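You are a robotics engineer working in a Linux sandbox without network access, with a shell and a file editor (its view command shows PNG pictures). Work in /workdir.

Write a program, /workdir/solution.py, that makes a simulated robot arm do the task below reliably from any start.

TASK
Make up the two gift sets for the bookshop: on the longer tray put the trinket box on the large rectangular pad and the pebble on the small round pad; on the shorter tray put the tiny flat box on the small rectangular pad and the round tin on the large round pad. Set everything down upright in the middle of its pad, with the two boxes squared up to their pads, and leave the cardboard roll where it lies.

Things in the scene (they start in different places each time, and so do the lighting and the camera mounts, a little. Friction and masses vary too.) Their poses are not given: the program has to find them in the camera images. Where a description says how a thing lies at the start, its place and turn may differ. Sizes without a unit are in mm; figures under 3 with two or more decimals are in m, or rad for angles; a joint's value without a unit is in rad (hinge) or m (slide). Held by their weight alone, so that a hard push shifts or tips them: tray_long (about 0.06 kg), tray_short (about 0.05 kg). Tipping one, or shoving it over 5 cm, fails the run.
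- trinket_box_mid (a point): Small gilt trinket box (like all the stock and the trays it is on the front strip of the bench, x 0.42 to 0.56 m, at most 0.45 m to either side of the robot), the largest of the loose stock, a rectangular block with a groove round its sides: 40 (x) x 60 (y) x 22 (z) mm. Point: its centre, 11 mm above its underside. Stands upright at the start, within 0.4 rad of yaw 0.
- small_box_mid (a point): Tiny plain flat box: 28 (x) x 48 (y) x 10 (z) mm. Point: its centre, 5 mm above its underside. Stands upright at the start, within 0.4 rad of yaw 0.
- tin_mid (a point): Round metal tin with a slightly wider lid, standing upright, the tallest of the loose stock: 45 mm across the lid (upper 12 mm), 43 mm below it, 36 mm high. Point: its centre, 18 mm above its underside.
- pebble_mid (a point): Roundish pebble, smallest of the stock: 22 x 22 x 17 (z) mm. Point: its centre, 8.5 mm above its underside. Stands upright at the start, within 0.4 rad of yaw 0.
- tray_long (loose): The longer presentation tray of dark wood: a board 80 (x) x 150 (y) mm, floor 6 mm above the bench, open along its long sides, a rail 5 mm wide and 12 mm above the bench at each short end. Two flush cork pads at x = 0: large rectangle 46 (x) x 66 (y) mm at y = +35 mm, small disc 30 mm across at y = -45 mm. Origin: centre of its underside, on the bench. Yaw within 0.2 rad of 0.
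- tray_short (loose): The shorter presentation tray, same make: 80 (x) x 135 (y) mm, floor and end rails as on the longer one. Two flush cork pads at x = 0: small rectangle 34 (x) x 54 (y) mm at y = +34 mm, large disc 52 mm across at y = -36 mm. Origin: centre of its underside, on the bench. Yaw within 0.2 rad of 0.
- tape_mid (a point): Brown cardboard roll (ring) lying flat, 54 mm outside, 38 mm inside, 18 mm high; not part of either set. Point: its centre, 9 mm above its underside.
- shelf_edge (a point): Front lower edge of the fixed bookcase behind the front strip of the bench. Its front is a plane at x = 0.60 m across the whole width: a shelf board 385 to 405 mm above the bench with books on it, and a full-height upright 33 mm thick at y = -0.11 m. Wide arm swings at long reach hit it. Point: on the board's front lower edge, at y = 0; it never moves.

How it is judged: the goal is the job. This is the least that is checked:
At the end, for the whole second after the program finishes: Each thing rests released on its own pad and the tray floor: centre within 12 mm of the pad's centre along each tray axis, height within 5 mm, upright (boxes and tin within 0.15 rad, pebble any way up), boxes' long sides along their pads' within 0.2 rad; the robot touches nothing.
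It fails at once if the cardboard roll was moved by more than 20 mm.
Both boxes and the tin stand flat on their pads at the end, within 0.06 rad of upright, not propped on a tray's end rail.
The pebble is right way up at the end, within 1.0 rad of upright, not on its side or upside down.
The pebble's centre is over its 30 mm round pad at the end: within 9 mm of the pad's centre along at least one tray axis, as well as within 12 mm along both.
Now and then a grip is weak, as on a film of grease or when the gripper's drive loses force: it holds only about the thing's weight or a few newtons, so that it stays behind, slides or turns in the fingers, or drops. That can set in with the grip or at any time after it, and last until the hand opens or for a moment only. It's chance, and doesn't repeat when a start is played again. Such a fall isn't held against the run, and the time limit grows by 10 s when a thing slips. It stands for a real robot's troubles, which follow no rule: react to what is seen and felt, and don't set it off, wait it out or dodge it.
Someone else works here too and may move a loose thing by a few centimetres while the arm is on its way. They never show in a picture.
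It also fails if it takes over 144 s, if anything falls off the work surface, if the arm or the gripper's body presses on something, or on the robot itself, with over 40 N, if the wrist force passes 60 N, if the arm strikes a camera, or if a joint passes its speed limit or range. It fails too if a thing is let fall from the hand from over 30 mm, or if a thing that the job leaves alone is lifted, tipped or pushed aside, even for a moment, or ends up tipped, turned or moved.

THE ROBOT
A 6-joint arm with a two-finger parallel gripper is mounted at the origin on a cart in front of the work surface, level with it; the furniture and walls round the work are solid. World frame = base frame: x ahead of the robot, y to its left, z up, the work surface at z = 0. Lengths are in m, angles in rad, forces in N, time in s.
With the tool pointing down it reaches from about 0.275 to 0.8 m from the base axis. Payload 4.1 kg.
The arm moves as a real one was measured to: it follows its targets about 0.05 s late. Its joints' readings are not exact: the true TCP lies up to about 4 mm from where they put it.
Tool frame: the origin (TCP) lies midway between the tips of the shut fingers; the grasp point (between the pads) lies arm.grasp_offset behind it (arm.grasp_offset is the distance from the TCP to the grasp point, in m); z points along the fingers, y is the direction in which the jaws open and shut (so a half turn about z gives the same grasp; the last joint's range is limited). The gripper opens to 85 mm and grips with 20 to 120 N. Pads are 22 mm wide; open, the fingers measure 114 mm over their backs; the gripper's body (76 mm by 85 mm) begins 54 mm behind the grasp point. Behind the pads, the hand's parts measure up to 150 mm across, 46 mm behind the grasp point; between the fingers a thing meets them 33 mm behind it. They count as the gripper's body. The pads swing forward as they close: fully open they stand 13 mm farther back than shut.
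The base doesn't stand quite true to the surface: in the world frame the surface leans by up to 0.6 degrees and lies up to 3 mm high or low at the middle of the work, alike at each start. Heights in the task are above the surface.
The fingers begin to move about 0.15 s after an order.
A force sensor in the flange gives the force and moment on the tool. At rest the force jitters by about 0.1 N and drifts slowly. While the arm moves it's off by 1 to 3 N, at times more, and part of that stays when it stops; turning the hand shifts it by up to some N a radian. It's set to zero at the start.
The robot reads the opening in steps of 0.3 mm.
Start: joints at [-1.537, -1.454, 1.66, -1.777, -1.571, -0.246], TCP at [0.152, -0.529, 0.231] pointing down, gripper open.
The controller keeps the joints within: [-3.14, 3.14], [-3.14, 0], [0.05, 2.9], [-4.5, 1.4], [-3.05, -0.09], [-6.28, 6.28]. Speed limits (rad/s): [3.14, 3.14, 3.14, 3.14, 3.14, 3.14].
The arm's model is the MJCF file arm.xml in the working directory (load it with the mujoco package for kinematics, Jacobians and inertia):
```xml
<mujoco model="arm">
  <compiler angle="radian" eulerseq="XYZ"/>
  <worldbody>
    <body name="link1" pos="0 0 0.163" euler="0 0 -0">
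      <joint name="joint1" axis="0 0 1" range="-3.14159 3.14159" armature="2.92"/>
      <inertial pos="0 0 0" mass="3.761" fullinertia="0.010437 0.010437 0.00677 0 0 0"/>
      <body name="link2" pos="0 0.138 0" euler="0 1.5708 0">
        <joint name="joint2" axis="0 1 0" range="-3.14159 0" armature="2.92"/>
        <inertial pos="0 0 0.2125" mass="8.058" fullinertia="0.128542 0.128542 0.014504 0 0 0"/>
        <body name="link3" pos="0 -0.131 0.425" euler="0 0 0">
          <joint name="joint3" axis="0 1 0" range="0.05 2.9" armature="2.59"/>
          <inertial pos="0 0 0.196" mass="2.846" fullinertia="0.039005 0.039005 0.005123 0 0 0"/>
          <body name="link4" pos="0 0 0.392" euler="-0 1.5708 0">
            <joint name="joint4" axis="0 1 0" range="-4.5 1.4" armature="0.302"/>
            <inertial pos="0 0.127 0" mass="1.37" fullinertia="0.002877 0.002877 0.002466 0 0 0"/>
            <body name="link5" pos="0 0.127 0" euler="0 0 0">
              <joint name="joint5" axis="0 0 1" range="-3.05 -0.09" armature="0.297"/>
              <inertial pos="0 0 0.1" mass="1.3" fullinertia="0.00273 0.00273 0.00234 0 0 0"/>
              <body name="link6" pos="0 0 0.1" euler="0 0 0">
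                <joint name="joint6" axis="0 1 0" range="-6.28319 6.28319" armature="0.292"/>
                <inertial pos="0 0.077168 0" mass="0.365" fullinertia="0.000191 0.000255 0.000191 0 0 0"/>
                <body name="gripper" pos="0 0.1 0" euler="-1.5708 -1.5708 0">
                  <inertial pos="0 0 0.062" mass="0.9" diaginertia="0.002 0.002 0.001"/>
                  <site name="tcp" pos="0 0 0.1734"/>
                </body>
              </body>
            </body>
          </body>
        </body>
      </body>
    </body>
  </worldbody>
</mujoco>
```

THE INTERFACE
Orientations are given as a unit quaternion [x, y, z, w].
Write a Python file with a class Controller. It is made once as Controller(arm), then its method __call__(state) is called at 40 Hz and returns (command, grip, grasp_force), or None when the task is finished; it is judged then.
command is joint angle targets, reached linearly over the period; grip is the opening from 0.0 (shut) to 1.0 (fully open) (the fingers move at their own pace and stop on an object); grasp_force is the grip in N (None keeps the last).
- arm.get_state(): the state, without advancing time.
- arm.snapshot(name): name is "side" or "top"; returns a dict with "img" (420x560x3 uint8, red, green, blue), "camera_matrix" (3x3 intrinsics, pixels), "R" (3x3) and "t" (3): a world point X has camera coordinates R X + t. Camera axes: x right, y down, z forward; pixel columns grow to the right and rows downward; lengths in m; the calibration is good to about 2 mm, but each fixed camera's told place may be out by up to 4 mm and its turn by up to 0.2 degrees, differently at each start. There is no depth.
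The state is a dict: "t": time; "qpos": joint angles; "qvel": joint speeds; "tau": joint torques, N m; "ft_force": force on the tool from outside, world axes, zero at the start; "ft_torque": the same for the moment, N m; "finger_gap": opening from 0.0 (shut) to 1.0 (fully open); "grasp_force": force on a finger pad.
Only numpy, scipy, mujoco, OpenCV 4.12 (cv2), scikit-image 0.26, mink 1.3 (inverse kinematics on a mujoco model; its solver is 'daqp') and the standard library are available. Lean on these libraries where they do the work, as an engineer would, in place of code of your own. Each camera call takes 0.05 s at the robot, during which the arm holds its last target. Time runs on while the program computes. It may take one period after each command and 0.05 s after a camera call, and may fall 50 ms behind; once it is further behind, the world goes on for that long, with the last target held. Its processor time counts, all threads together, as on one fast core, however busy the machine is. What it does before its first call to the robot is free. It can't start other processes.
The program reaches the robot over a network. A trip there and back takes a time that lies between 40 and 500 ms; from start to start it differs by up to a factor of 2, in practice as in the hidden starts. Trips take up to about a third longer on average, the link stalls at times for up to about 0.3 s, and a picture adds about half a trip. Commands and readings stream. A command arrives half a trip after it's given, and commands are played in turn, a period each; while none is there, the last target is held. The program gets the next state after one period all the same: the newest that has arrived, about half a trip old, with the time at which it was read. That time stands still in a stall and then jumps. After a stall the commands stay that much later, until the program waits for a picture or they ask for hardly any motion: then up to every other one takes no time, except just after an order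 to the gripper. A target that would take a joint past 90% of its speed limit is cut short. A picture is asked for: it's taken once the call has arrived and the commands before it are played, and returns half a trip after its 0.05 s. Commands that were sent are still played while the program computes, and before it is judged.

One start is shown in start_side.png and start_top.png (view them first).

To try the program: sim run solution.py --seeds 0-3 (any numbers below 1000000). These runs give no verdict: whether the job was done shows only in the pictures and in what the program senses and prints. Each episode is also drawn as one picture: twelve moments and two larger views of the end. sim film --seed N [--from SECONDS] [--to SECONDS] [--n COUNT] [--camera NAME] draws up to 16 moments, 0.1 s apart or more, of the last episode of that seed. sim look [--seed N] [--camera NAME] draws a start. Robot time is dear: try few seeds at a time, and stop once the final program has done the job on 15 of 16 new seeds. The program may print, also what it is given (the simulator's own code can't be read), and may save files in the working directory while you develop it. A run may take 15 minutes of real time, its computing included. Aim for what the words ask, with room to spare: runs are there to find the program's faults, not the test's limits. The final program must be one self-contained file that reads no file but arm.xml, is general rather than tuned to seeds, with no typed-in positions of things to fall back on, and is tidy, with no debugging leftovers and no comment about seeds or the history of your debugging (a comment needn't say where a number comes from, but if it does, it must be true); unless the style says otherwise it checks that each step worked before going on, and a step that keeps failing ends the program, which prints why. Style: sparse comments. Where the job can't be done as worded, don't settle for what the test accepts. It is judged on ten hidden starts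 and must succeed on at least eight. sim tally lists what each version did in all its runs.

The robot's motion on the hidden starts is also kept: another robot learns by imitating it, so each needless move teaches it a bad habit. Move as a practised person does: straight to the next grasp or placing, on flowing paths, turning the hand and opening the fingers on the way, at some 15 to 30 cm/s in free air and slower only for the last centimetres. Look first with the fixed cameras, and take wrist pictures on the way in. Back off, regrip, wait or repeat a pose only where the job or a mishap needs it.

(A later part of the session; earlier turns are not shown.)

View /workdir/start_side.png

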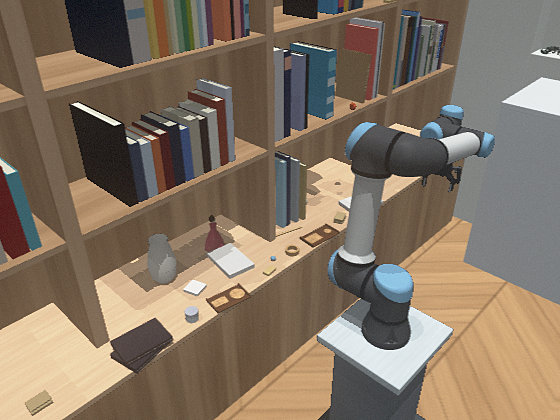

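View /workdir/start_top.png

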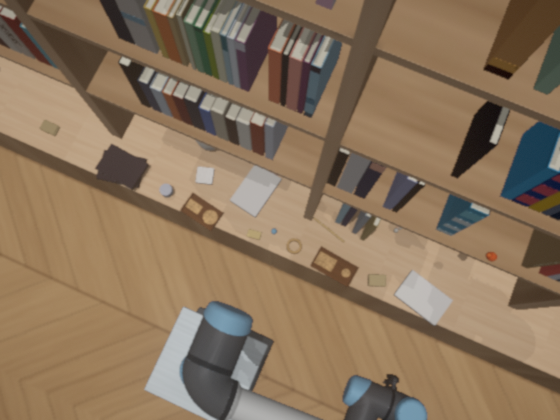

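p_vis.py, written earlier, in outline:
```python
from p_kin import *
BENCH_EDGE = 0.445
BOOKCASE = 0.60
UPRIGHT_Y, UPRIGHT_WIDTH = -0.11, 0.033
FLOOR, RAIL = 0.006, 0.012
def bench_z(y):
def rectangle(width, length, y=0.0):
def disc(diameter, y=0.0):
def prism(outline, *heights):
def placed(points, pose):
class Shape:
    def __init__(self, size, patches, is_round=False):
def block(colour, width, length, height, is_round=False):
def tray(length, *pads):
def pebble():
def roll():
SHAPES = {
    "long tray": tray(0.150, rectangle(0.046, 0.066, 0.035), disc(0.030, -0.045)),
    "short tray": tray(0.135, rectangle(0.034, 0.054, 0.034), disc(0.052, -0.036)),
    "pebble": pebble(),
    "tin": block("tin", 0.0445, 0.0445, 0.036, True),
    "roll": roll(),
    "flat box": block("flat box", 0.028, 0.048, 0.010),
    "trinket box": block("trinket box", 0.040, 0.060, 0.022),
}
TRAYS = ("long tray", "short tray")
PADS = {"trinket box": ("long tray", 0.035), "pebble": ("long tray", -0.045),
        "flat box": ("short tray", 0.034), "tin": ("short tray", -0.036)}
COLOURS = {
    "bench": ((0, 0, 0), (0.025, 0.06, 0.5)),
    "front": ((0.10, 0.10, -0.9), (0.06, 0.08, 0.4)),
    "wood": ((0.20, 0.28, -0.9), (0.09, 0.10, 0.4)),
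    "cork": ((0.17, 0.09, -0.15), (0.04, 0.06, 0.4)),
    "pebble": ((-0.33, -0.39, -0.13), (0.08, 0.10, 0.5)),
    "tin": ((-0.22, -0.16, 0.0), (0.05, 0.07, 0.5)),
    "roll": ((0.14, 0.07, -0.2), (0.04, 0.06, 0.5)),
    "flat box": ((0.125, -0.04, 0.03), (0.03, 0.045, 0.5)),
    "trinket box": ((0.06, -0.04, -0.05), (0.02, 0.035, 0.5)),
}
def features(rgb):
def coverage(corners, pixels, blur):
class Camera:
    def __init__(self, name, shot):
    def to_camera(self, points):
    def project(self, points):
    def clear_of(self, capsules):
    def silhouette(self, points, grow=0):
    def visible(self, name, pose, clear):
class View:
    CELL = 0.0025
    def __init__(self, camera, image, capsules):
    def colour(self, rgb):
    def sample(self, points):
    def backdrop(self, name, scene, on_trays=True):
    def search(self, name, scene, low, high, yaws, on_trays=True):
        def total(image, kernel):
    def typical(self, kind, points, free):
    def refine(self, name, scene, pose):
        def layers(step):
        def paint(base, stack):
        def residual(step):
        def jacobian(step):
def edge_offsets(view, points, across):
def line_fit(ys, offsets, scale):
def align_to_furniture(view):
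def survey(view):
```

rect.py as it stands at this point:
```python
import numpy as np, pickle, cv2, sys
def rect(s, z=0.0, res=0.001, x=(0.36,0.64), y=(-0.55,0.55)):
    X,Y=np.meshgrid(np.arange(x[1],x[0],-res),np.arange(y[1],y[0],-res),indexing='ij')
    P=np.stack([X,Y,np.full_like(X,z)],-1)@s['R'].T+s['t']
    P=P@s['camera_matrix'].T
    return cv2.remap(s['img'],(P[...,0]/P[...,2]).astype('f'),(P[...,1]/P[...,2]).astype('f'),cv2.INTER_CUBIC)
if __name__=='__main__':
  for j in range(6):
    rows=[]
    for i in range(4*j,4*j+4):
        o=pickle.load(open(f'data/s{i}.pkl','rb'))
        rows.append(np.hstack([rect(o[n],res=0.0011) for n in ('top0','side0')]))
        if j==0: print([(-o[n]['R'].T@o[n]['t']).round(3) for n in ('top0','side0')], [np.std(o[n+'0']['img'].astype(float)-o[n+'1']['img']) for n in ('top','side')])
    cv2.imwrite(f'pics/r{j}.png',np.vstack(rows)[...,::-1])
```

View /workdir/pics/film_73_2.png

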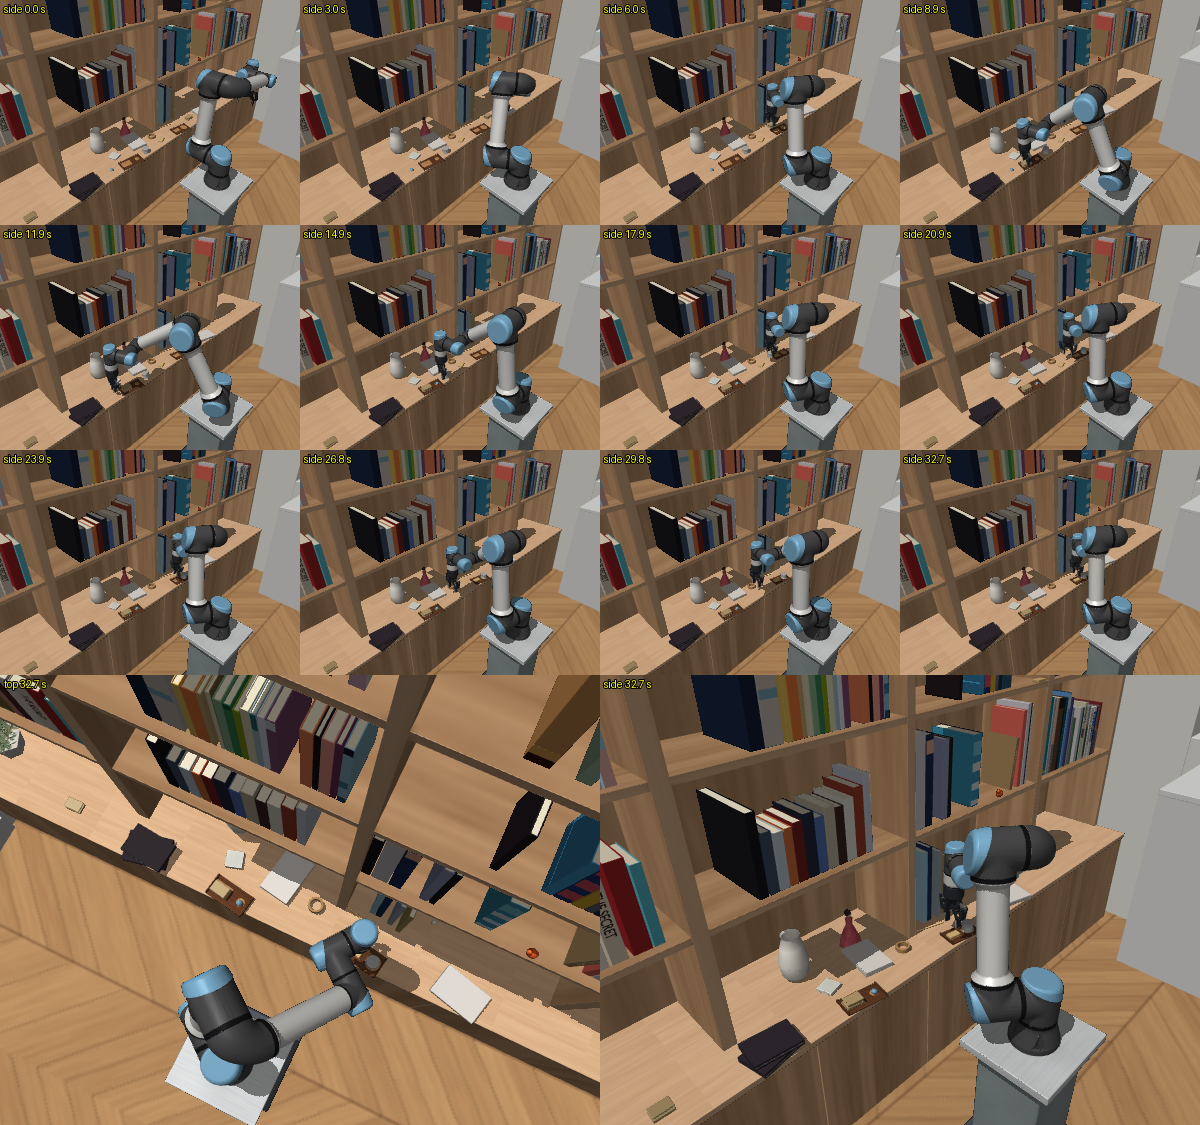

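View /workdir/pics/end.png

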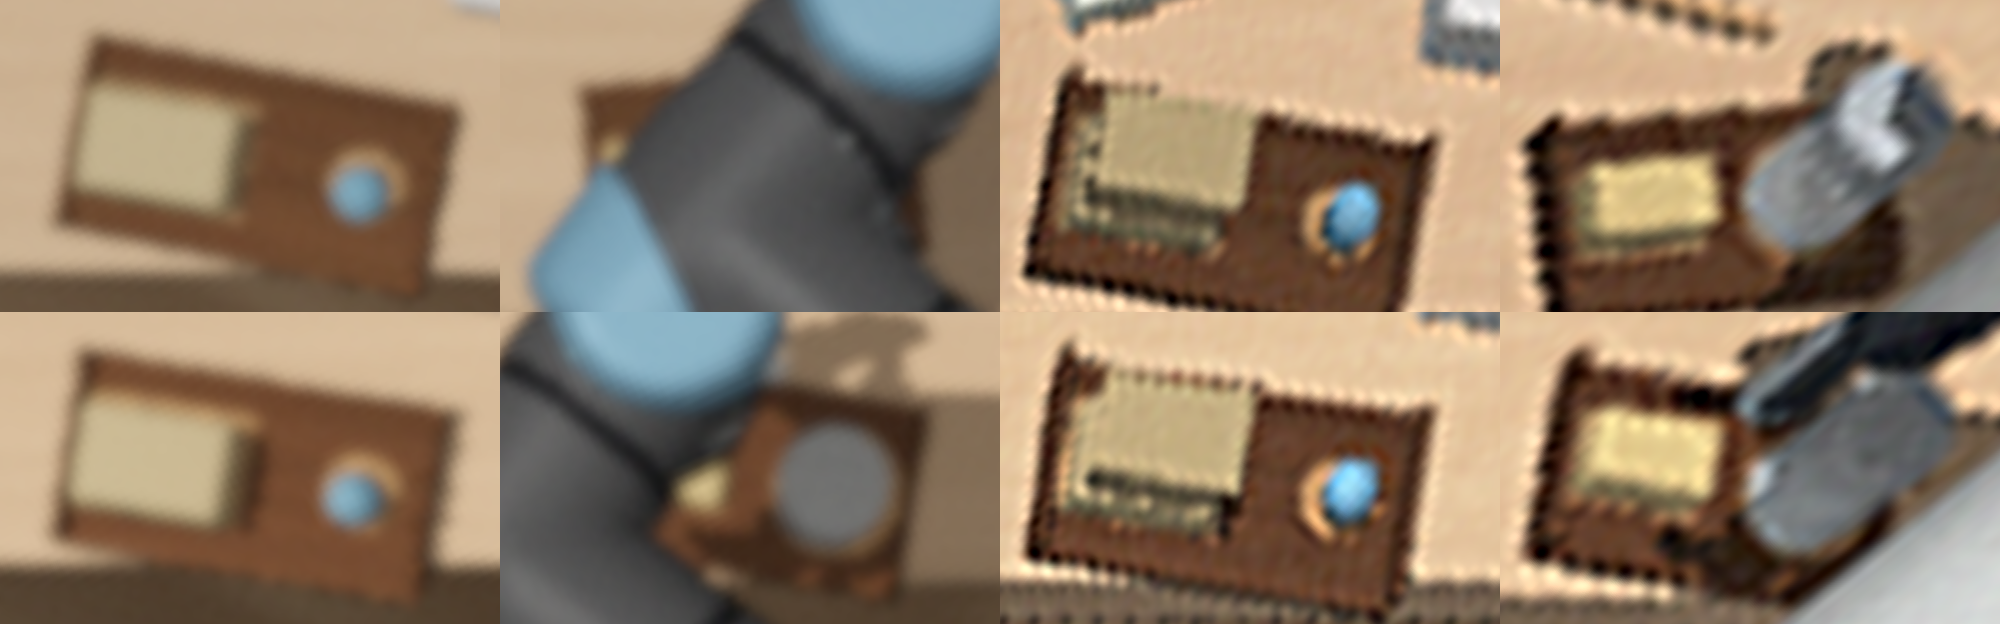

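```bash
cd /workdir; cat > rp.py <<'E'
from p_vis import *
import pickle,glob,sys
def mkview(sh):
    i,cam,rgb,clear,shift,c,name,pose,score,scene=sh
    C=Camera(cam,dict(camera_matrix=c['K'],R=c['R'],t=c['t'],img=rgb)); C.shift=shift; so=C.soften; C.soften=0.01; C.clear_of=lambda caps: clear
    return View(C,rgb,None)
def crop(v,n,p,scene,S=7,W=18):
    c=v.camera; ctr=c.project(np.r_[p[:2],SHAPES[n].height/2][None])[0]; x0,y0=np.int32(ctr)-W
    im=v.rgb.copy(); im[v.clear==0]*=[1,.8,1.2]
    im=cv2.resize(np.uint8(im.clip(0,255))[y0:y0+2*W,x0:x0+2*W],None,fx=S,fy=S,interpolation=cv2.INTER_CUBIC)
    for m,q,col in [(t,scene[t],(0,255,0)) for t in TRAYS if t!=n]+[(n,p,(255,0,0))]:
      for k,P in SHAPES[m].patches:
        cv2.polylines(im,[np.int32(((cv2.convexHull(c.project(placed(P,q)))-[x0,y0]+.5)*S-.5)*8)],True,col,1,cv2.LINE_AA,3)
    return im
def sheet(ims,f,n=8):
    while len(ims)%n: ims.append(0*ims[0])
    cv2.imwrite(f,np.vstack([np.hstack(ims[i:i+n]) for i in range(0,len(ims),n)])[...,::-1])
if __name__=='__main__':
    ims=[]
    for f in sorted(glob.glob('rec/*.pkl'))[-int(sys.argv[1]):]:
        for sh in pickle.load(open(f,'rb'))['shots']:
            if sh[8] is None and (sh[7][3]>0 or sh[6] in TRAYS): ims.append(crop(mkview(sh),sh[6],sh[7],sh[9],S=9 if sh[6] not in TRAYS else 5,W=15 if sh[6] not in TRAYS else 27))
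    sheet(ims,'pics/t0.png',7)
E
python rp.py 2
```

View /workdir/pics/t0.png

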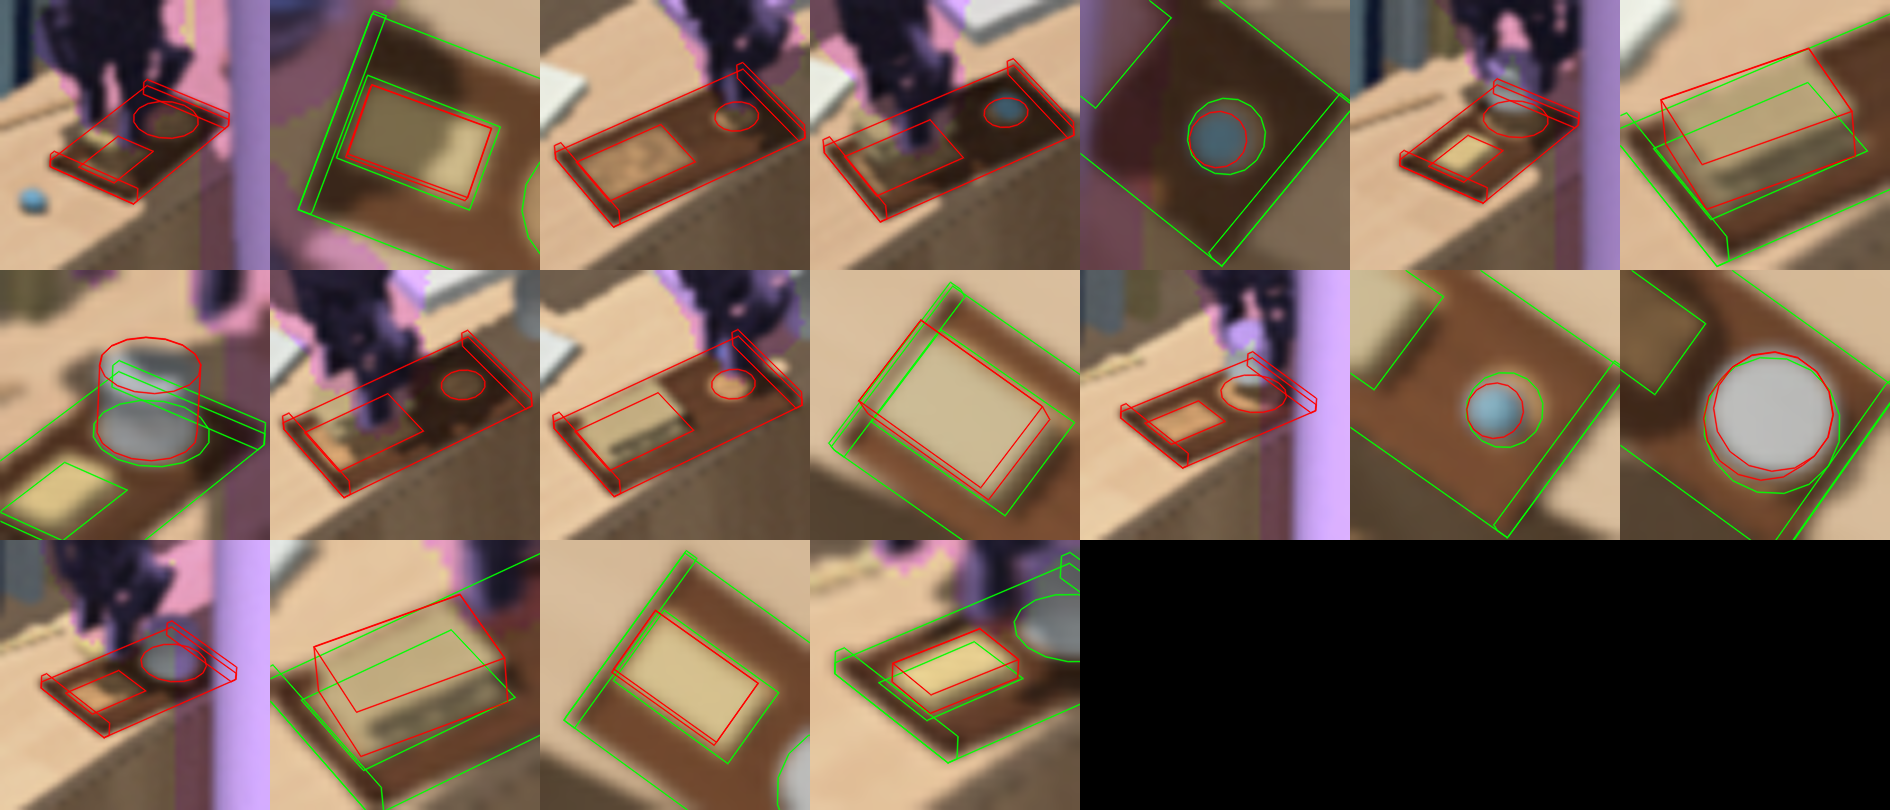

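```bash
cd /workdir; cat > t2.py <<'E'
from p_vis import *
import pickle
from multiprocessing import Pool
cv2.setNumThreads(1)
np.set_printoptions(precision=2,suppress=True,linewidth=200)
k=Kinematics(); q0=np.array([-1.537, -1.454, 1.66, -1.777, -1.571, -0.246]); caps=k.capsules(q0,.085)
out=pickle.load(open('out.pkl','rb'))
def run(cfg):
    su,sl,bt,bs=cfg
    res={n:[] for n in SHAPES}; yaws=[]
    for i in range(63):
        o=pickle.load(open(f'data/s{i}.pkl','rb')); F=[]
        for j,cam in enumerate(('top','side')):
            v=View(Camera(cam,o[cam+'0']),o[cam+'0']['img'],caps); v.noise[0]=su*(1.3 if j else 1); v.noise[2]*=sl; v.camera.blur=(bt,bs)[j]
            sc=dict(out[i][0]); sc.update(out[i][j])
            F.append({n:v.refine(n,sc,p) for n,p in out[i][j].items()})
        a,b=F
        ns=list(b); A=np.array([[1,a[n][1]] for n in ns]); D=np.array([b[n]-a[n] for n in ns])[:,:3]
        c=np.linalg.lstsq(A,D[:,:2],rcond=None)[0]; D[:,:2]-=A@c
        for n,d in zip(ns,D): res[n].append(d*[1000,1000,100])
        yaws.append(a['flat box'][2])
    return str(cfg)+f' maxyaw {np.sort(np.abs(yaws))[-4:]}\n'+'\n'.join(f'  {n:12s}{np.mean(r,0)} {np.std(r,0)}' for n,r in res.items())
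if __name__=='__main__':
  with Pool(4) as p:
    for r in p.map(run,[(.02,1,1.15,1),(.012,1,1.15,1),(.012,4,1.15,1),(.02,4,1.15,1),(.012,4,1.5,1.),(.012,4,.9,.8),(.012,.5,1.15,1),(.012,4,1.15,1.3)]): print(r)
E
OMP_NUM_THREADS=1 python t2.py
cat > pl.py <<'E'
import pickle,glob,numpy as np,sys,cv2
f=sorted(glob.glob('rec/*.pkl'))[-int(sys.argv[1])] if len(sys.argv[1])<4 else 'rec/'+sys.argv[1]+'.pkl'
L=np.array(pickle.load(open(f,'rb'))['log']); t=L[:,0]
v=np.r_[0,np.linalg.norm(np.diff(L[:,5:8],axis=0),axis=1)/np.maximum(np.diff(t),.025)]
rows=[('x',[L[:,1],L[:,5]]),('y',[L[:,2],L[:,6]]),('z',[L[:,3].clip(0,.1),(L[:,7]-.0044).clip(0,.1)]),('yaw',[L[:,4]]),('v',[v]),('fz',[L[:,11]]),('gap',[L[:,12]*.085,L[:,14]]),('gf',[L[:,13]])]
W,H=1900,140; im=np.full((H*len(rows),W,3),255,np.uint8)
for s in range(int(t[-1])+1): x=int(s/t[-1]*W); cv2.line(im,(x,0),(x,9999),(225,225,225)); cv2.putText(im,str(s),(x,H*len(rows)-3),0,.4,0)
for r,(n,ys) in enumerate(rows):
    lo,hi=np.min(ys),np.max(ys); cv2.putText(im,f'{n} {lo:.3f}..{hi:.3f}',(5,r*H+14),0,.5,0)
    for y,c in zip(ys,[(200,0,0),(0,0,200)]): cv2.polylines(im,[np.int32(np.c_[t/t[-1]*W,r*H+H-8-(y-lo)/(hi-lo+1e-9)*(H-16)])],False,c)
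cv2.imwrite('pics/plot.png',im)
E
python pl.py 2
```

View /workdir/pics/plot.png

```text
(0.02, 1, 1.15, 1) maxyaw [0.46 0.47 0.49 0.51]
  long tray   [ 0.62 -0.96  0.22] [0.57 0.76 0.86]
  short tray  [ 0.65 -1.04  0.06] [0.61 0.7  1.02]
  pebble      [-0.41  0.52  0.  ] [0.61 0.65 0.  ]
  tin         [-0.88  0.56  0.  ] [1.4  1.37 0.  ]
  roll        [ 0.45 -0.59  0.  ] [0.68 0.7  0.  ]
  flat box    [-0.41  0.29  5.22] [0.61 0.72 4.59]
  trinket box [-0.23  1.45  0.94] [0.49 0.89 3.92]
(0.012, 1, 1.15, 1) maxyaw [0.47 0.48 0.5  0.5 ]
  long tray   [ 0.58 -0.93  0.21] [0.65 0.87 0.93]
  short tray  [ 0.66 -0.96 -0.02] [0.68 0.83 1.11]
  pebble      [-0.39  0.63  0.  ] [0.7  0.74 0.  ]
  tin         [-0.79  0.41  0.  ] [1.64 1.53 0.  ]
  roll        [ 0.58 -0.89  0.  ] [0.77 0.75 0.  ]
  flat box    [-0.5   0.34  6.23] [0.79 0.95 5.54]
  trinket box [-0.34  1.63  0.88] [0.55 0.99 4.58]
(0.012, 4, 1.15, 1) maxyaw [0.47 0.5  0.5  0.5 ]
  long tray   [ 0.75 -1.05  0.26] [0.74 1.02 1.13]
  short tray  [ 0.78 -1.01 -0.12] [0.81 0.99 1.31]
  pebble      [-0.42  0.68  0.  ] [0.71 0.8  0.  ]
  tin         [-0.95  0.5   0.  ] [1.79 1.6  0.  ]
  roll        [ 0.77 -1.18  0.  ] [0.83 0.8  0.  ]
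  flat box    [-0.66  0.47  6.56] [0.82 1.06 6.44]
  trinket box [-0.51  1.86  0.77] [0.68 1.11 4.99]
(0.02, 4, 1.15, 1) maxyaw [0.46 0.47 0.49 0.51]
  long tray   [ 0.8  -1.08  0.28] [0.69 0.84 1.05]
  short tray  [ 0.8  -1.17 -0.01] [0.75 0.86 1.17]
  pebble      [-0.46  0.59  0.  ] [0.64 0.69 0.  ]
  tin         [-1.16  0.8   0.  ] [1.57 1.43 0.  ]
  roll        [ 0.75 -1.05  0.  ] [0.75 0.72 0.  ]
  flat box    [-0.56  0.44  5.81] [0.65 0.83 5.04]
  trinket box [-0.44  1.76  0.92] [0.64 1.02 4.29]
(0.012, 4, 1.5, 1.0) maxyaw [0.48 0.49 0.5  0.52]
  long tray   [ 0.57 -1.38  0.28] [0.73 1.07 1.06]
  short tray  [ 0.66 -1.15 -0.08] [0.75 1.12 1.27]
  pebble      [-0.47  0.65  0.  ] [0.69 0.8  0.  ]
  tin         [-0.52  0.85  0.  ] [1.76 1.6  0.  ]
  roll        [ 0.7  -1.14  0.  ] [0.82 0.78 0.  ]
  flat box    [-0.56  0.64  6.61] [0.83 1.13 6.7 ]
  trinket box [-0.57  1.87  0.83] [0.7  1.16 4.97]
(0.012, 4, 0.9, 0.8) maxyaw [0.46 0.48 0.49 0.5 ]
  long tray   [ 0.77 -0.88  0.21] [0.75 0.88 1.21]
  short tray  [ 0.83 -0.97 -0.18] [0.77 0.88 1.41]
  pebble      [-0.51  0.55  0.  ] [0.6  0.71 0.  ]
  tin         [-0.55 -0.01  0.  ] [1.5  1.37 0.  ]
  roll        [ 0.68 -1.11  0.  ] [0.76 0.74 0.  ]
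  flat box    [-1.23  1.1   2.1 ] [0.51 0.69 3.  ]
  trinket box [-0.25  1.55  0.73] [0.67 0.94 4.76]
(0.012, 0.5, 1.15, 1) maxyaw [0.48 0.49 0.5  0.52]
  long tray   [ 0.44 -0.87  0.13] [0.61 0.85 0.82]
  short tray  [ 0.53 -0.94  0.01] [0.6  0.75 0.98]
  pebble      [-0.39  0.66  0.  ] [0.67 0.74 0.  ]
  tin         [-0.64  0.35  0.  ] [1.55 1.51 0.  ]
  roll        [ 0.46 -0.61  0.  ] [0.72 0.72 0.  ]
  flat box    [-0.34  0.2   5.7 ] [0.73 0.79 5.01]
  trinket box [-0.22  1.41  0.85] [0.54 0.92 4.37]
(0.012, 4, 1.15, 1.3) maxyaw [0.47 0.5  0.5  0.5 ]
  long tray   [ 1.1  -1.34  0.32] [0.89 1.07 1.13]
  short tray  [ 1.11 -1.39 -0.13] [0.91 1.08 1.28]
  pebble      [-0.24  0.43  0.  ] [0.86 0.85 0.  ]
  tin         [-2.    1.42  0.  ] [1.95 1.77 0.  ]
  roll        [ 1.   -1.36  0.  ] [0.93 0.88 0.  ]
  flat box    [-0.73  0.61  7.38] [0.81 1.15 7.66]
  trinket box [-0.64  2.02  1.2 ] [0.74 1.27 5.45]
```

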